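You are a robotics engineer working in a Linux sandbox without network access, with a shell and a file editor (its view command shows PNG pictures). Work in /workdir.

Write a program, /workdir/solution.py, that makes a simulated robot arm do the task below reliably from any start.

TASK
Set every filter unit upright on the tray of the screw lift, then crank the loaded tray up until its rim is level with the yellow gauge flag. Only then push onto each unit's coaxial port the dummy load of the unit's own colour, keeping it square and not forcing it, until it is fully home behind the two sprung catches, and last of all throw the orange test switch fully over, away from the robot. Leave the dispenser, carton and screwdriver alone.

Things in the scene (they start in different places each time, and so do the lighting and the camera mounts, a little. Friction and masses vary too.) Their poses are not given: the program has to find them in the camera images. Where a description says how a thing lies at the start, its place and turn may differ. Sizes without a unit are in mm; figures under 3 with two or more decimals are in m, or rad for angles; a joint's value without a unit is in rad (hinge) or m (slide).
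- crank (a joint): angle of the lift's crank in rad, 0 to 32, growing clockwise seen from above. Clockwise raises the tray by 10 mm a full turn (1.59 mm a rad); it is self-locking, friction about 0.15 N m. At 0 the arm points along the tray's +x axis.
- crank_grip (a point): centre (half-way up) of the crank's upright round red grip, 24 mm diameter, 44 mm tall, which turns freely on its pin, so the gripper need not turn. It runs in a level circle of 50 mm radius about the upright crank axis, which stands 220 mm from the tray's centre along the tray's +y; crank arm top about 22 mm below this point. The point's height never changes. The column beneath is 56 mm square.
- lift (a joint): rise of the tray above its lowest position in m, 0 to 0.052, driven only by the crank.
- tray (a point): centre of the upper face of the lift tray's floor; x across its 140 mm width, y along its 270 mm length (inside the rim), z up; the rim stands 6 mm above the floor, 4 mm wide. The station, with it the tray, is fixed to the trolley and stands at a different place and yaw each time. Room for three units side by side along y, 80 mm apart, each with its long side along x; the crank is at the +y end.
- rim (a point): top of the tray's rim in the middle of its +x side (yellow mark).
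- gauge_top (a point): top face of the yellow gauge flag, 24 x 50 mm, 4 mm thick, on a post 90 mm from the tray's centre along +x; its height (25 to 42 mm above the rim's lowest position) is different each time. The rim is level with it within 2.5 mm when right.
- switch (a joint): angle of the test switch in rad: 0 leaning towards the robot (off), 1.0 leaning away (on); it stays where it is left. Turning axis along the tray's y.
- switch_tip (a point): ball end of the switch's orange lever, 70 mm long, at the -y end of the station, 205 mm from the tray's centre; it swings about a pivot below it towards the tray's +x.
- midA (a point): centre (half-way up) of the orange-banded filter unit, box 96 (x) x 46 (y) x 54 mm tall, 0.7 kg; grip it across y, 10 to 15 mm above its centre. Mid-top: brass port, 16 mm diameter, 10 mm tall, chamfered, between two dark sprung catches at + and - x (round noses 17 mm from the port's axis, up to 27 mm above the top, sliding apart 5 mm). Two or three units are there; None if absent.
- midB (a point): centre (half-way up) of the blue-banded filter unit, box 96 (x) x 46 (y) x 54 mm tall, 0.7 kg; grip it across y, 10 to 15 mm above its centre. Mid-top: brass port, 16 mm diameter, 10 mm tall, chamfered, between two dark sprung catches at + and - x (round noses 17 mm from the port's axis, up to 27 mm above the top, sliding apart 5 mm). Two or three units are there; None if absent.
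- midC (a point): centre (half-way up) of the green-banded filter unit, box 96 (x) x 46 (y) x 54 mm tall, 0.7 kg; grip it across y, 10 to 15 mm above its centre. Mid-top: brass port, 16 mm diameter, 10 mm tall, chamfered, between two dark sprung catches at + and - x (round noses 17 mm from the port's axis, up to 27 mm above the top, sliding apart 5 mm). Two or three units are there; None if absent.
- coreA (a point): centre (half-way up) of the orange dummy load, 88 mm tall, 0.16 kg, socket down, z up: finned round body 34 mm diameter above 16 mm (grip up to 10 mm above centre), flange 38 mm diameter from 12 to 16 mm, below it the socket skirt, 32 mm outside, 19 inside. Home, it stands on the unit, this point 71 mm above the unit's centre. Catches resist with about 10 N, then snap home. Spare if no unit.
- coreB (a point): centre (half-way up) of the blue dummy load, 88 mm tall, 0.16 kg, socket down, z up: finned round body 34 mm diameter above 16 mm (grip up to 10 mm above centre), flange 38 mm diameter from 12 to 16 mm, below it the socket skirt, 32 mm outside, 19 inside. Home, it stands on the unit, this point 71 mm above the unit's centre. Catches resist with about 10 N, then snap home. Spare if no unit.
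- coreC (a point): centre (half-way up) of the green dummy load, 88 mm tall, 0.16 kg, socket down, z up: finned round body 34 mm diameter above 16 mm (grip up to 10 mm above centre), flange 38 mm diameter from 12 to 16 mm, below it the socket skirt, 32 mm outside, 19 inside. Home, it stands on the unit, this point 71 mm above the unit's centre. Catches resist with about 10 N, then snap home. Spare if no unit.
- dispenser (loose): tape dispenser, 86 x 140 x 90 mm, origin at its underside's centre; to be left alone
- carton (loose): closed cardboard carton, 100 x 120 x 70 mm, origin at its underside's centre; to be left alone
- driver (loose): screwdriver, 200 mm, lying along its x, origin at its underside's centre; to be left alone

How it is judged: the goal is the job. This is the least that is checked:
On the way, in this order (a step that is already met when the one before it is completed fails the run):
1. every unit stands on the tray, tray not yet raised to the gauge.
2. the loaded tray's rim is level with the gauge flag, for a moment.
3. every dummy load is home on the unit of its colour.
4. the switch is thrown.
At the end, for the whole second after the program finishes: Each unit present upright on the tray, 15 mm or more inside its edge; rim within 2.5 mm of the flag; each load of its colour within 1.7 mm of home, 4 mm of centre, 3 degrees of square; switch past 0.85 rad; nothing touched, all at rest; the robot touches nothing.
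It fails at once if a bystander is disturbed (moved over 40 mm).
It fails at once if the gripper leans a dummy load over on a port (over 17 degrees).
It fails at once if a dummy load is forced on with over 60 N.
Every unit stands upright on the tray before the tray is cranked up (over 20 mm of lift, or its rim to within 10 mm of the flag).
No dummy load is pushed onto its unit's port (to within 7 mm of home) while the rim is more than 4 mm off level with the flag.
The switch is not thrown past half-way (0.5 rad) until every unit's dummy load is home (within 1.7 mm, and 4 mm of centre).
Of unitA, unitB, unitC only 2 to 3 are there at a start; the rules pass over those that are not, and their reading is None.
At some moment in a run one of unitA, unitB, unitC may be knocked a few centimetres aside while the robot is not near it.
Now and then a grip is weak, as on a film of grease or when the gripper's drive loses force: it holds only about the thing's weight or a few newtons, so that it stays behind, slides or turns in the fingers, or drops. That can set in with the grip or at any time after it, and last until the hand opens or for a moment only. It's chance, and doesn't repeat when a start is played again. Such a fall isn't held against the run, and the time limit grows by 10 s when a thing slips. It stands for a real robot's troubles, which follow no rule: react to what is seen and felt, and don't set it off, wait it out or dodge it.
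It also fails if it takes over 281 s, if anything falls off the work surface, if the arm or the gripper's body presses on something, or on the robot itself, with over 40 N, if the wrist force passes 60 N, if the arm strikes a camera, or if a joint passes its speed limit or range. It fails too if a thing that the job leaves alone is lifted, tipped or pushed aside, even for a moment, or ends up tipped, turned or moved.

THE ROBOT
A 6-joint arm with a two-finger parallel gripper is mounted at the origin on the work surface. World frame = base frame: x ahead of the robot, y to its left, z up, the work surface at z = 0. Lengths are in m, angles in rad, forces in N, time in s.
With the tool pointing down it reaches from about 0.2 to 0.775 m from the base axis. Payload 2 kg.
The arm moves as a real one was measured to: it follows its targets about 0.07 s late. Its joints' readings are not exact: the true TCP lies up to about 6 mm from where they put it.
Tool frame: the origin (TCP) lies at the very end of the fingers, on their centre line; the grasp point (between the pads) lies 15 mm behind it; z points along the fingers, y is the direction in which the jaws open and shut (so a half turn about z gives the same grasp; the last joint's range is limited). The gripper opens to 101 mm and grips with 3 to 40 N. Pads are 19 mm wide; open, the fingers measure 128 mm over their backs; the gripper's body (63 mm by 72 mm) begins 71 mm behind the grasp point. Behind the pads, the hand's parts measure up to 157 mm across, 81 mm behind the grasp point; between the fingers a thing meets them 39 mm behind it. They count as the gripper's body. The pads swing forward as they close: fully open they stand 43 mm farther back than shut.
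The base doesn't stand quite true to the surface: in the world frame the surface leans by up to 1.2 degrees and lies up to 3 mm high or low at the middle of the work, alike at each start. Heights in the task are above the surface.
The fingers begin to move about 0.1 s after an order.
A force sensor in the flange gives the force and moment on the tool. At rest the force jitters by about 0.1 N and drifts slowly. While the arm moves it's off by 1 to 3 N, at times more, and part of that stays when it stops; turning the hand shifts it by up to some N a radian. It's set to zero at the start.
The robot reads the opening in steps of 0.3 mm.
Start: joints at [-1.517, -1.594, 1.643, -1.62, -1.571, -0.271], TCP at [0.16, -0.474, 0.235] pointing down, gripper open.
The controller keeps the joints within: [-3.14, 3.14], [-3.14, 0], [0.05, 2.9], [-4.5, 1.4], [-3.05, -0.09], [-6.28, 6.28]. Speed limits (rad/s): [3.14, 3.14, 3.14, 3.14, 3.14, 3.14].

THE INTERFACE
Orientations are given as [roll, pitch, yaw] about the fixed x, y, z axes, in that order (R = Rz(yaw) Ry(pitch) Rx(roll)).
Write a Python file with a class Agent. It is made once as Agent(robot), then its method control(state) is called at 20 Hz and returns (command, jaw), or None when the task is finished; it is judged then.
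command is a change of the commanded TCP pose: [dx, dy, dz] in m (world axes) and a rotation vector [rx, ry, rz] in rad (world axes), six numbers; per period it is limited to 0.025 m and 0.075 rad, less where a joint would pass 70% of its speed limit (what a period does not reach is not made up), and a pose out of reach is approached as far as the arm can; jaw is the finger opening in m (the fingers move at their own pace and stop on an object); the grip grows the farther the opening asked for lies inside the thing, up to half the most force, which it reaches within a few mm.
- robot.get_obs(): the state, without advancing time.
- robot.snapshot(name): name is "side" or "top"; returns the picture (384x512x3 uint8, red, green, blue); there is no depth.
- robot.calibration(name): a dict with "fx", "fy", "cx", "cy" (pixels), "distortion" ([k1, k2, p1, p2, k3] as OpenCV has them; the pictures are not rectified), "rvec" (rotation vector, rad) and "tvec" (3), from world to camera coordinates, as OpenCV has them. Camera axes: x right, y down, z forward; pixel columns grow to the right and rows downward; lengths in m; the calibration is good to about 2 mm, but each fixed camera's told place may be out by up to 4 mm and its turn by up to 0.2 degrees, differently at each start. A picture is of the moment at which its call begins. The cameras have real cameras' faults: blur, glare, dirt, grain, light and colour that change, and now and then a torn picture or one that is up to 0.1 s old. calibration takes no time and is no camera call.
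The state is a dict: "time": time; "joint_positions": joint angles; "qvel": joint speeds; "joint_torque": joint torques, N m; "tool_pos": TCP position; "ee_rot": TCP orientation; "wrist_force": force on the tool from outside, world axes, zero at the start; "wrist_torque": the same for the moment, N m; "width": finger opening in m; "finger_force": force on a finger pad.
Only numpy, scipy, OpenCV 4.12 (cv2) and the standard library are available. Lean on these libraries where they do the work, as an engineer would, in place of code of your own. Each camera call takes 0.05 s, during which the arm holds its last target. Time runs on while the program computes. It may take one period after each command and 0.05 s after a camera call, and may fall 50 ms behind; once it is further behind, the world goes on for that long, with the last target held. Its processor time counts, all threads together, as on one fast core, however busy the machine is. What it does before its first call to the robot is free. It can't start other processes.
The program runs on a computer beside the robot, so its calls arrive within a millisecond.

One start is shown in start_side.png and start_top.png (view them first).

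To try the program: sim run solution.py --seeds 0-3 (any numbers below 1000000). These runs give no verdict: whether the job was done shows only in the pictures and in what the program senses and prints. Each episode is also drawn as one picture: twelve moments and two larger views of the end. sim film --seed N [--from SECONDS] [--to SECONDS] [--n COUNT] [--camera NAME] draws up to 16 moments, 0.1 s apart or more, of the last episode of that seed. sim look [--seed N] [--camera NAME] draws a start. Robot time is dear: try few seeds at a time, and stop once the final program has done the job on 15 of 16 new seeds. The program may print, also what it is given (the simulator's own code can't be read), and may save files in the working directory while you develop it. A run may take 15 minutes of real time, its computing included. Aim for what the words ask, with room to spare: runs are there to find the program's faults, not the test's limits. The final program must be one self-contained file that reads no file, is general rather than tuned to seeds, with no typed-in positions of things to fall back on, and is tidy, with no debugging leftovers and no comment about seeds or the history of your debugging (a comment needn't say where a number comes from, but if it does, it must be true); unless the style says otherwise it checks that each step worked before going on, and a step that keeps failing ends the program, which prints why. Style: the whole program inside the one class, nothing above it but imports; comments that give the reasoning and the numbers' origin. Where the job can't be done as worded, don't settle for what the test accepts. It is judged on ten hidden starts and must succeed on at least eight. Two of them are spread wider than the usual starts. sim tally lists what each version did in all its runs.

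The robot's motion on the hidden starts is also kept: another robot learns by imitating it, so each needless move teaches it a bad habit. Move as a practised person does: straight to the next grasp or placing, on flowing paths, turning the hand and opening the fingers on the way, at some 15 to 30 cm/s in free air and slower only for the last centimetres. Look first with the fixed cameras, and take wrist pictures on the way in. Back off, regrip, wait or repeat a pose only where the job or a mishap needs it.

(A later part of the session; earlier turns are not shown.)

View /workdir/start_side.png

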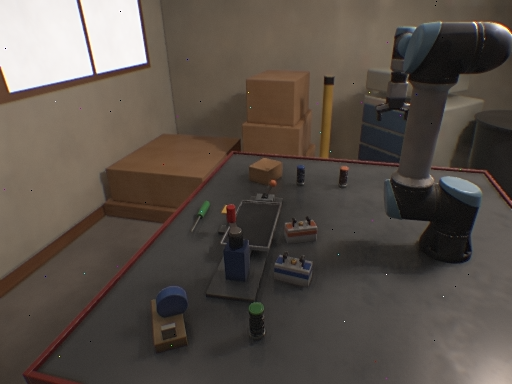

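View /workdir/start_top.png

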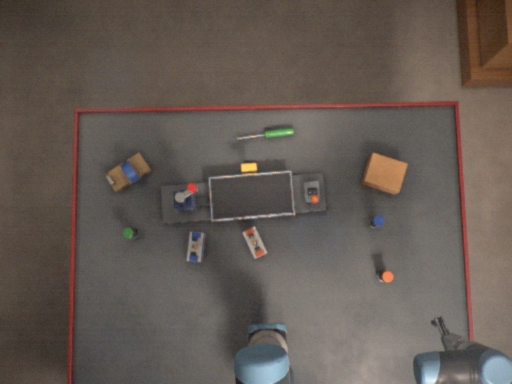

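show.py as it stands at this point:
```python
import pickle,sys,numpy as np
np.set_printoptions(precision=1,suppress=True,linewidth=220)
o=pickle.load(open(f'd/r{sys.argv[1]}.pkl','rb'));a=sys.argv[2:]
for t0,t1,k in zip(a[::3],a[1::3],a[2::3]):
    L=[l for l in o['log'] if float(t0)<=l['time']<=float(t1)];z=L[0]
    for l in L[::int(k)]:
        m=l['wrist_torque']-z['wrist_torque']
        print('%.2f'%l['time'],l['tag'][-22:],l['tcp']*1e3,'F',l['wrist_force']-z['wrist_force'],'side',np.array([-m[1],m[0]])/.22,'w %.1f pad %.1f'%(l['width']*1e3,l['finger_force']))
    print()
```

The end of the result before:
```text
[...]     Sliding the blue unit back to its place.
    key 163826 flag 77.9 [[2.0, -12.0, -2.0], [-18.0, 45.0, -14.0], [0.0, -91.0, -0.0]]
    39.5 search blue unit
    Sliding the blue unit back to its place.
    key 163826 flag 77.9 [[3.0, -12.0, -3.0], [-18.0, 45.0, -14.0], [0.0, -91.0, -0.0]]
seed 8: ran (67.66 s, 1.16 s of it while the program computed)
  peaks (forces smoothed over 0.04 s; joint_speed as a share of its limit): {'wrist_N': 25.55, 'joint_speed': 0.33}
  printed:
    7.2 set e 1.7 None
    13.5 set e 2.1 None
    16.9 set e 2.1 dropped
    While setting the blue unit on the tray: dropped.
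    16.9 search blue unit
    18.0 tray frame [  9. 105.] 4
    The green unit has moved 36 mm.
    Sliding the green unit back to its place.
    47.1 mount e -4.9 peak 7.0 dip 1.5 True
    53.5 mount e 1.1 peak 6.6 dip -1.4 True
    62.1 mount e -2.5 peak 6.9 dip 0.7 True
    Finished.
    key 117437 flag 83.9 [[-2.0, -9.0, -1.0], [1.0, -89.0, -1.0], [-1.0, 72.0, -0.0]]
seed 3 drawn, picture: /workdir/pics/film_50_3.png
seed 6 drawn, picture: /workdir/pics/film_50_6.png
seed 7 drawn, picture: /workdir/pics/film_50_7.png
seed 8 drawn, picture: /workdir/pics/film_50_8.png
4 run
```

```bash
cd /workdir; python3 show.py 163826 38.4 39.8 1 42.6 43.4 1; python3 show.py 571571 39.6 43 3;  python3 show.py 857367 12.2 13.2 1; python3 show.py 117437 16 17 2; sim film --seed 7 --from 38.6 --to 43.3 --n 4 --camera side
python3 - <<'E'
import pickle,cv2,numpy as np
np.set_printoptions(precision=3,suppress=True,linewidth=200)
o=pickle.load(open('/workdir/d/r857367.pkl','rb'))
for t,n,g,(p,q,c),b in o['notes']:
    if 12<t<28: print('%.2f'%t,n,g,p,'%.2f'%q)
c=lambda im:cv2.resize(im[100:300,80:380,::-1],None,fx=3,fy=3,interpolation=cv2.INTER_CUBIC)
P=[p for p in o['pics'] if 12.9<p[0]<14][0]
o=pickle.load(open('/workdir/d/r163826.pkl','rb'))
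cv2.imwrite('/workdir/d/a.png',np.hstack([c(P[3]),c([p for p in o['pics'] if p[0]>40][0][3])]))
E
```

View /workdir/d/a.png

View /workdir/pics/film_50_7.png

```text
38.42 dy/slide/travel/follow [577.7  -9.3 236.7] F [0. 0. 0.] side [-0.  0.] w 66.0 pad 0.0
38.47 dy/slide/travel/follow [576.4  -7.  231.5] F [0.9 0.3 0.3] side [ 0.1 -0. ] w 66.0 pad 0.0
38.52 dy/slide/travel/follow [575.7  -5.9 224.6] F [ 1.2  0.8 -0.6] side [ 0.1 -0.1] w 66.0 pad 0.0
38.57 dy/slide/travel/follow [575.5  -5.5 216.6] F [ 1.7 -0.4 -1. ] side [ 0.2 -0.3] w 66.0 pad 0.0
38.62 dy/slide/travel/follow [575.5  -5.5 208.2] F [ 2.2 -0.3 -0.3] side [ 0.3 -0.3] w 66.0 pad 0.0
38.67 dy/slide/travel/follow [575.5  -5.6 199.6] F [ 2.5 -0.4  0.6] side [ 0.4 -0.5] w 66.0 pad 0.0
38.72 dy/slide/travel/follow [575.5  -5.7 191.1] F [ 1.7 -0.3  0.1] side [ 0.3 -0.4] w 66.0 pad 0.0
38.77 dy/slide/travel/follow [575.6  -5.7 182.5] F [ 2.6 -0.4  0.5] side [ 0.5 -0.5] w 66.0 pad 0.0
38.82 dy/slide/travel/follow [575.5  -5.7 174. ] F [ 1.7 -0.2 -0.3] side [ 0.3 -0.4] w 66.0 pad 0.0
38.87 dy/slide/travel/follow [575.5  -5.7 165.5] F [ 1.1 -0.5 -0.2] side [ 0.3 -0.4] w 66.0 pad 0.0
38.92 dy/slide/travel/follow [575.5  -5.7 157. ] F [ 2.1  0.4 -0.4] side [ 0.3 -0.3] w 66.0 pad 0.0
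38.97 dy/slide/travel/follow [575.6  -5.7 148.5] F [ 0.8 -0.4 -1.3] side [ 0.3 -0.4] w 66.0 pad 0.0
39.02 dy/slide/travel/follow [575.5  -5.7 140. ] F [ 2.1 -0.3 -0.8] side [ 0.3 -0.4] w 66.0 pad 0.0
39.07 dy/slide/travel/follow [575.5  -5.7 131.5] F [ 2.2 -0.3 -0.3] side [ 0.3 -0.4] w 66.0 pad 0.0
39.12 dy/slide/travel/follow [575.5  -5.7 123.1] F [2.1 0.6 0.4] side [ 0.4 -0.3] w 66.0 pad 0.0
39.17 dy/slide/travel/follow [575.5  -5.7 114.9] F [1.7 0.4 0.2] side [ 0.2 -0.3] w 66.0 pad 0.0
39.22 dy/slide/travel/follow [575.5  -5.7 107.7] F [-10.5   5.9  31.3] side [ 4.9 -5.7] w 66.0 pad 19.4
39.27 dy/slide/travel/follow [577.   -6.1 107.2] F [-15.5   8.8  34.7] side [-0.1 -3.2] w 66.7 pad 22.8
39.32 dy/slide/travel/follow [575.8  -5.7 110.8] F [0.8 0.4 0.5] side [ 0.2 -0.4] w 66.0 pad 0.0
39.37 dy/slide/travel/follow [575.8  -5.7 113.5] F [1.2 0.2 0.5] side [ 0.6 -0.5] w 66.0 pad 0.0
39.42 tidy/slide/release [575.7  -5.7 113.9] F [ 1.3 -0.2 -0.8] side [ 0.3 -0.4] w 66.0 pad 0.0
39.47 nd_clear/travel/follow [575.6  -5.7 113.8] F [ 1.3 -0.1 -1.1] side [ 0.1 -0.4] w 66.0 pad 0.0
39.52 nd_clear/travel/follow [575.5  -5.7 113.7] F [ 1.4 -0.2 -1.3] side [ 0.1 -0.4] w 66.0 pad 0.0
39.57 nd_clear/travel/follow [575.4  -5.7 114.1] F [ 1.4 -0.1 -2.1] side [ 0.1 -0.4] w 60.9 pad 0.0
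39.62 nd_clear/travel/follow [575.3  -5.7 115.5] F [ 0.6 -0.4 -1.7] side [-0.1 -0.3] w 58.1 pad 0.0
39.67 nd_clear/travel/follow [575.2  -5.6 118.7] F [ 1.3 -0.7 -1.9] side [-0.  -0.3] w 58.1 pad 0.0
39.72 nd_clear/travel/follow [575.2  -5.7 124.3] F [ 0.9 -1.  -1.5] side [-0.1 -0.3] w 58.1 pad 0.0
39.77 nd_clear/travel/follow [575.3  -5.7 132. ] F [ 1.5 -1.9 -1. ] side [ 0.1 -0.3] w 58.1 pad 0.0

42.64 dy/slide/travel/follow [575.6  -5.8 210.9] F [0. 0. 0.] side [-0.  0.] w 66.0 pad 0.0
42.69 dy/slide/travel/follow [575.6  -5.8 202.3] F [0.1 1.  0.1] side [0.1 0. ] w 66.0 pad 0.0
42.74 dy/slide/travel/follow [575.6  -5.8 193.8] F [-0.9  1.2  1.4] side [0.  0.1] w 66.0 pad 0.0
42.79 dy/slide/travel/follow [575.6  -5.8 185.3] F [-1.1  1.3  0.6] side [0.1 0. ] w 66.0 pad 0.0
42.84 dy/slide/travel/follow [575.6  -5.8 176.8] F [-1.9  0.4  0.8] side [0. 0.] w 66.0 pad 0.0
42.89 dy/slide/travel/follow [575.6  -5.8 168.3] F [-1.8  0.3  0.5] side [-0.  0.] w 66.0 pad 0.0
42.94 dy/slide/travel/follow [575.6  -5.8 159.8] F [-1.5  0.3  0.5] side [0.1 0. ] w 66.0 pad 0.0
42.99 dy/slide/travel/follow [575.6  -5.8 151.3] F [-1.3  0.6  0.7] side [0.  0.1] w 66.0 pad 0.0
43.04 dy/slide/travel/follow [575.6  -5.8 142.8] F [-0.8  1.3  0.8] side [0.1 0.1] w 66.0 pad 0.0
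43.09 dy/slide/travel/follow [575.6  -5.8 134.3] F [-0.9  0.6  1.5] side [0.1 0.1] w 66.0 pad 0.0
43.14 dy/slide/travel/follow [575.6  -5.8 125.8] F [0.1 0.4 0.9] side [0.  0.1] w 66.0 pad 0.0
43.19 dy/slide/travel/follow [575.5  -5.8 117.5] F [0.1 1.1 0.5] side [-0.   0.1] w 66.0 pad 0.0
43.24 dy/slide/travel/follow [575.5  -5.8 109.9] F [ 0.5  0.7 -0.1] side [-0.   0.1] w 66.0 pad 0.0
43.29 dy/slide/travel/follow [576.8  -6.2 105.8] F [-33.5  14.5  65.1] side [-3.8 -6.3] w 66.4 pad 37.7

39.62 dy/slide/travel/follow [571.4  67.5 206.3] F [0. 0. 0.] side [-0.  0.] w 66.0 pad 0.0
39.77 dy/slide/travel/follow [571.4  67.5 180.7] F [-0.8 -0.6 -0.4] side [-0.1  0. ] w 66.0 pad 0.0
39.92 dy/slide/travel/follow [571.4  67.5 155.2] F [-0.9 -0.1 -0.2] side [-0.  0.] w 66.0 pad 0.0
40.08 dy/slide/travel/follow [571.4  67.5 129.8] F [ 0.2 -0.  -1.5] side [-0.1  0. ] w 66.0 pad 0.0
40.23 dy/slide/travel/follow [571.2  67.5 108.8] F [-0.1  0.5 -1.1] side [-0.3  0. ] w 66.0 pad 0.0
40.38 dy/slide/travel/follow [571.3  67.5  99.7] F [-0.3 -0.8 -0.7] side [-0. -0.] w 66.0 pad 0.0
40.52 dy/slide/travel/follow [571.3  67.5  95.1] F [-0.5 -1.1  0. ] side [-0.1 -0. ] w 66.0 pad 0.0
40.67 tidy/slide/close [571.3  67.5  93.2] F [-0.5 -0.6 -0.1] side [-0.1  0. ] w 66.0 pad 0.0
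40.83 tidy/slide/close [571.4  67.5  93.2] F [-0.4 -0.4 -0.3] side [-0.  0.] w 54.5 pad 0.0
40.98 tidy/slide/follow [571.5  67.9  93.5] F [-0.8  2.5  1.5] side [0.6 3.8] w 45.9 pad 19.9
41.12 tidy/slide/follow [571.5  67.8  93.5] F [ 0.4  3.3 -1. ] side [0.9 4.8] w 45.9 pad 19.7
41.27 tidy/slide/follow [572.1  65.4  93.6] F [-1.1  2.2 -4. ] side [-3.2  3.5] w 45.9 pad 19.9
41.42 tidy/slide/follow [574.5  59.2  93.6] F [-1.1  1.1 -5.4] side [-3.3  3.1] w 45.9 pad 20.1
41.58 tidy/slide/follow [577.4  52.2  93.6] F [-0.4  2.7 -4.3] side [-3.1  3.2] w 45.9 pad 20.1
41.73 tidy/slide/follow [580.3  45.3  93.6] F [-1.6  1.5 -4.9] side [-3.1  3.3] w 45.9 pad 20.1
41.88 tidy/slide/follow [583.2  38.4  93.6] F [-1.3  1.2 -4.1] side [-3.   3.3] w 45.9 pad 20.1
42.02 tidy/slide/follow [585.6  32.6  93.6] F [-0.8  1.4 -4.6] side [-2.8  3. ] w 45.9 pad 20.1
42.17 tidy/slide/release [586.4  30.8  93.7] F [-1.1  1.3 -4.6] side [-2.9  3.2] w 45.9 pad 20.1
42.33 oad/pick/travel/follow [586.8  30.4  94.2] F [-0.3 -0.  -1. ] side [-0.2  0. ] w 57.1 pad 0.0
42.48 oad/pick/travel/follow [586.6  30.4  99.4] F [-0.7 -0.6 -2.8] side [-0.5 -0. ] w 58.1 pad 0.0
42.62 oad/pick/travel/follow [586.7  30.3 121.9] F [-1.8  0.2 -1.4] side [-0.3 -0. ] w 58.1 pad 0.0
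42.77 oad/pick/travel/follow [586.9  30.3 152. ] F [ 0.1 -0.9 -0.9] side [-0.1 -0. ] w 58.1 pad 0.0
42.92 oad/pick/travel/follow [586.9  30.3 182.1] F [ 0.2  0.9 -0.5] side [-0.1  0. ] w 58.1 pad 0.0

12.22 set_down/travel/follow [562.6  15.2  83.7] F [0. 0. 0.] side [-0.  0.] w 45.6 pad 21.1
12.27 set_down/travel/follow [562.6  15.2  81.1] F [ 0.4 -0.6  0.6] side [-0.  -0.3] w 45.6 pad 21.1
12.32 set_down/travel/follow [562.7  15.1  79.2] F [ 0.4 -0.5  1. ] side [-0.  -0.3] w 45.6 pad 21.1
12.37 set_down/travel/follow [562.8  15.1  77.5] F [ 0.7 -1.1  1.8] side [-0.1 -0.4] w 45.6 pad 21.1
12.42 set_down/travel/follow [562.8  15.   75.8] F [ 0.1 -0.3  1.3] side [-0.1 -0.2] w 45.6 pad 21.1
12.47 set_down/travel/follow [562.8  15.   74.1] F [0.8 0.  1.4] side [-0.1 -0.3] w 45.6 pad 21.1
12.52 set_down/travel/follow [562.8  15.   72.3] F [ 1.1 -0.6  1. ] side [ 0.  -0.3] w 45.6 pad 21.1
12.57 set_down/travel/follow [562.8  15.   70.6] F [ 0.9 -0.2  1.1] side [ 0.  -0.3] w 45.6 pad 21.1
12.62 set_down/travel/follow [562.9  15.   69. ] F [ 2.6 -1.4  4. ] side [ 1.9 -0.2] w 45.6 pad 21.4
12.67 et_down/set_down/press [563.1  15.   67.6] F [ 1.4 -0.9  3. ] side [ 1.7 -0.3] w 45.6 pad 21.1
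12.72 et_down/set_down/press [563.1  15.   66.2] F [ 1.3 -0.1  3.6] side [ 1.2 -0.2] w 45.6 pad 21.0
12.77 et_down/set_down/press [563.3  14.9  65.6] F [-2.   0.  14.5] side [-3.6  0.8] w 45.6 pad 22.4
12.82 _down/set_down/release [563.4  14.9  65.3] F [0.8 0.1 8.5] side [0.4 0.4] w 45.6 pad 22.2
12.87 _down/set_down/release [562.9  15.   65.6] F [-0.4  0.3  0.1] side [-0.6  0. ] w 45.6 pad 21.2
12.97 _down/set_down/release [563.2  15.   66.3] F [0.7 0.1 6.6] side [ 0.1 -0.1] w 50.7 pad 0.0
13.02 nd_clear/travel/follow [563.3  14.9  66.4] F [0.7 0.4 6.4] side [-0. -0.] w 57.1 pad 0.0
13.07 nd_clear/travel/follow [563.2  14.9  66.5] F [ 0.7 -0.2  6.1] side [0. 0.] w 61.6 pad 0.0
13.12 nd_clear/travel/follow [563.2  15.   67. ] F [ 0.5 -0.   5.7] side [-0.  -0.1] w 61.9 pad 0.0
13.17 nd_clear/travel/follow [563.1  15.   68.4] F [1.2 0.4 5.1] side [ 0. -0.] w 61.9 pad 0.0

16.00 set_unit/pick/close [428.4 238.7  17.9] F [0. 0. 0.] side [-0.  0.] w 73.1 pad 0.0
16.15 set_unit/pick/close [428.4 238.7  18. ] F [-0.1 -0.4 -0.4] side [0.1 0. ] w 55.2 pad 0.0
16.25 set_unit/pick/close [428.4 238.1  18. ] F [-2.8 -5.9  4. ] side [-3.7 -8.2] w 45.6 pad 20.0
16.35 set_down/travel/follow [428.4 238.2  18. ] F [-3.1 -6.   4. ] side [-3.6 -7.9] w 45.6 pad 20.0
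16.45 set_down/travel/follow [428.2 238.4  18.3] F [-0.2 -2.5 -4.8] side [ 0.4 -2.9] w 45.6 pad 20.4
16.55 set_down/travel/follow [427.8 238.5  23. ] F [-0.4 -0.7 -6.3] side [-0.1 -0.8] w 45.6 pad 20.5
16.65 set_down/travel/follow [427.8 238.5  36.3] F [-0.8 -1.3 -6.8] side [-0.3 -0.9] w 45.3 pad 20.5
16.75 set_down/travel/follow [428.3 238.7  55.5] F [-0.6 -0.1 -0.2] side [0.1 0.1] w 37.3 pad 0.0
16.85 set_down/travel/follow [428.8 238.9  73.2] F [-0.8 -0.6  0.4] side [0.1 0. ] w 36.0 pad 0.0
16.95 nd_clear/travel/follow [428.8 238.9  80.3] F [-0.4 -0.4 -0.2] side [ 0.1 -0. ] w 36.0 pad 0.0

picture: /workdir/pics/part_3_7.png
12.87 WRIST_CAP [0.563 0.015 0.   ] [0.558 0.014 0.   ] 0.73
12.87 LOAD [ 0.509 -0.433  0.   ] [ 0.509 -0.433  0.   ] 0.95
12.87 LOAD [0.34  0.293 0.   ] [0.341 0.293 0.   ] 0.92
14.47 UNIT [ 0.561  0.014 -0.105] [ 0.56   0.013 -0.04 ] 0.88
14.47 UNIT [ 0.56   0.013 -0.04 ] [ 0.56   0.013 -0.04 ] 0.88
14.47 UNIT [ 0.558  0.103 -0.025] [ 0.558  0.103 -0.024] 0.88
14.47 LOAD [ 0.509 -0.433  0.   ] [ 0.509 -0.433  0.   ] 0.96
14.47 LOAD [0.341 0.293 0.   ] [0.341 0.293 0.   ] 0.92
18.78 WRIST_CAP [0.62  0.279 0.   ] [0.614 0.278 0.   ] 0.90
18.78 UNIT [ 0.56   0.013 -0.04 ] [ 0.559  0.013 -0.037] 0.83
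18.78 LOAD [ 0.509 -0.433  0.   ] [ 0.509 -0.433  0.   ] 0.96
18.78 LOAD [0.341 0.293 0.   ] [0.34  0.293 0.   ] 0.89
26.43 WRIST_CAP [0.552 0.327 0.   ] [0.545 0.326 0.   ] 0.87
26.43 UNIT [ 0.558  0.103 -0.024] [0.556 0.096 0.035] 0.28
26.43 UNIT [0.556 0.096 0.035] [0.554 0.092 0.223] 0.18
26.43 UNIT [0.554 0.092 0.223] [0.553 0.088 0.091] 0.15
26.43 UNIT [0.576 0.168 0.105] [ 0.578  0.169 -0.026] 0.57
26.43 UNIT [ 0.578  0.169 -0.026] [0.573 0.168 0.011] 0.56
26.43 UNIT [0.573 0.168 0.011] [ 0.573  0.17  -0.02 ] 0.47
26.43 UNIT [ 0.559  0.013 -0.037] [ 0.56   0.013 -0.042] 0.87
26.43 LOAD [ 0.509 -0.433  0.   ] [ 0.509 -0.433  0.   ] 0.95
26.43 LOAD [0.34  0.293 0.   ] [0.34  0.293 0.   ] 0.89
27.50 UNIT [ 0.577  0.17  -0.105] [ 0.573  0.17  -0.018] 0.88
27.50 UNIT [ 0.573  0.17  -0.018] [ 0.573  0.17  -0.016] 0.88
27.50 UNIT [ 0.56   0.013 -0.042] [ 0.56   0.013 -0.038] 0.87
27.50 LOAD [ 0.509 -0.433  0.   ] [ 0.509 -0.433  0.   ] 0.96
Traceback (most recent call last):
  File "<stdin>", line 7, in <module>
IndexError: list index out of range
```

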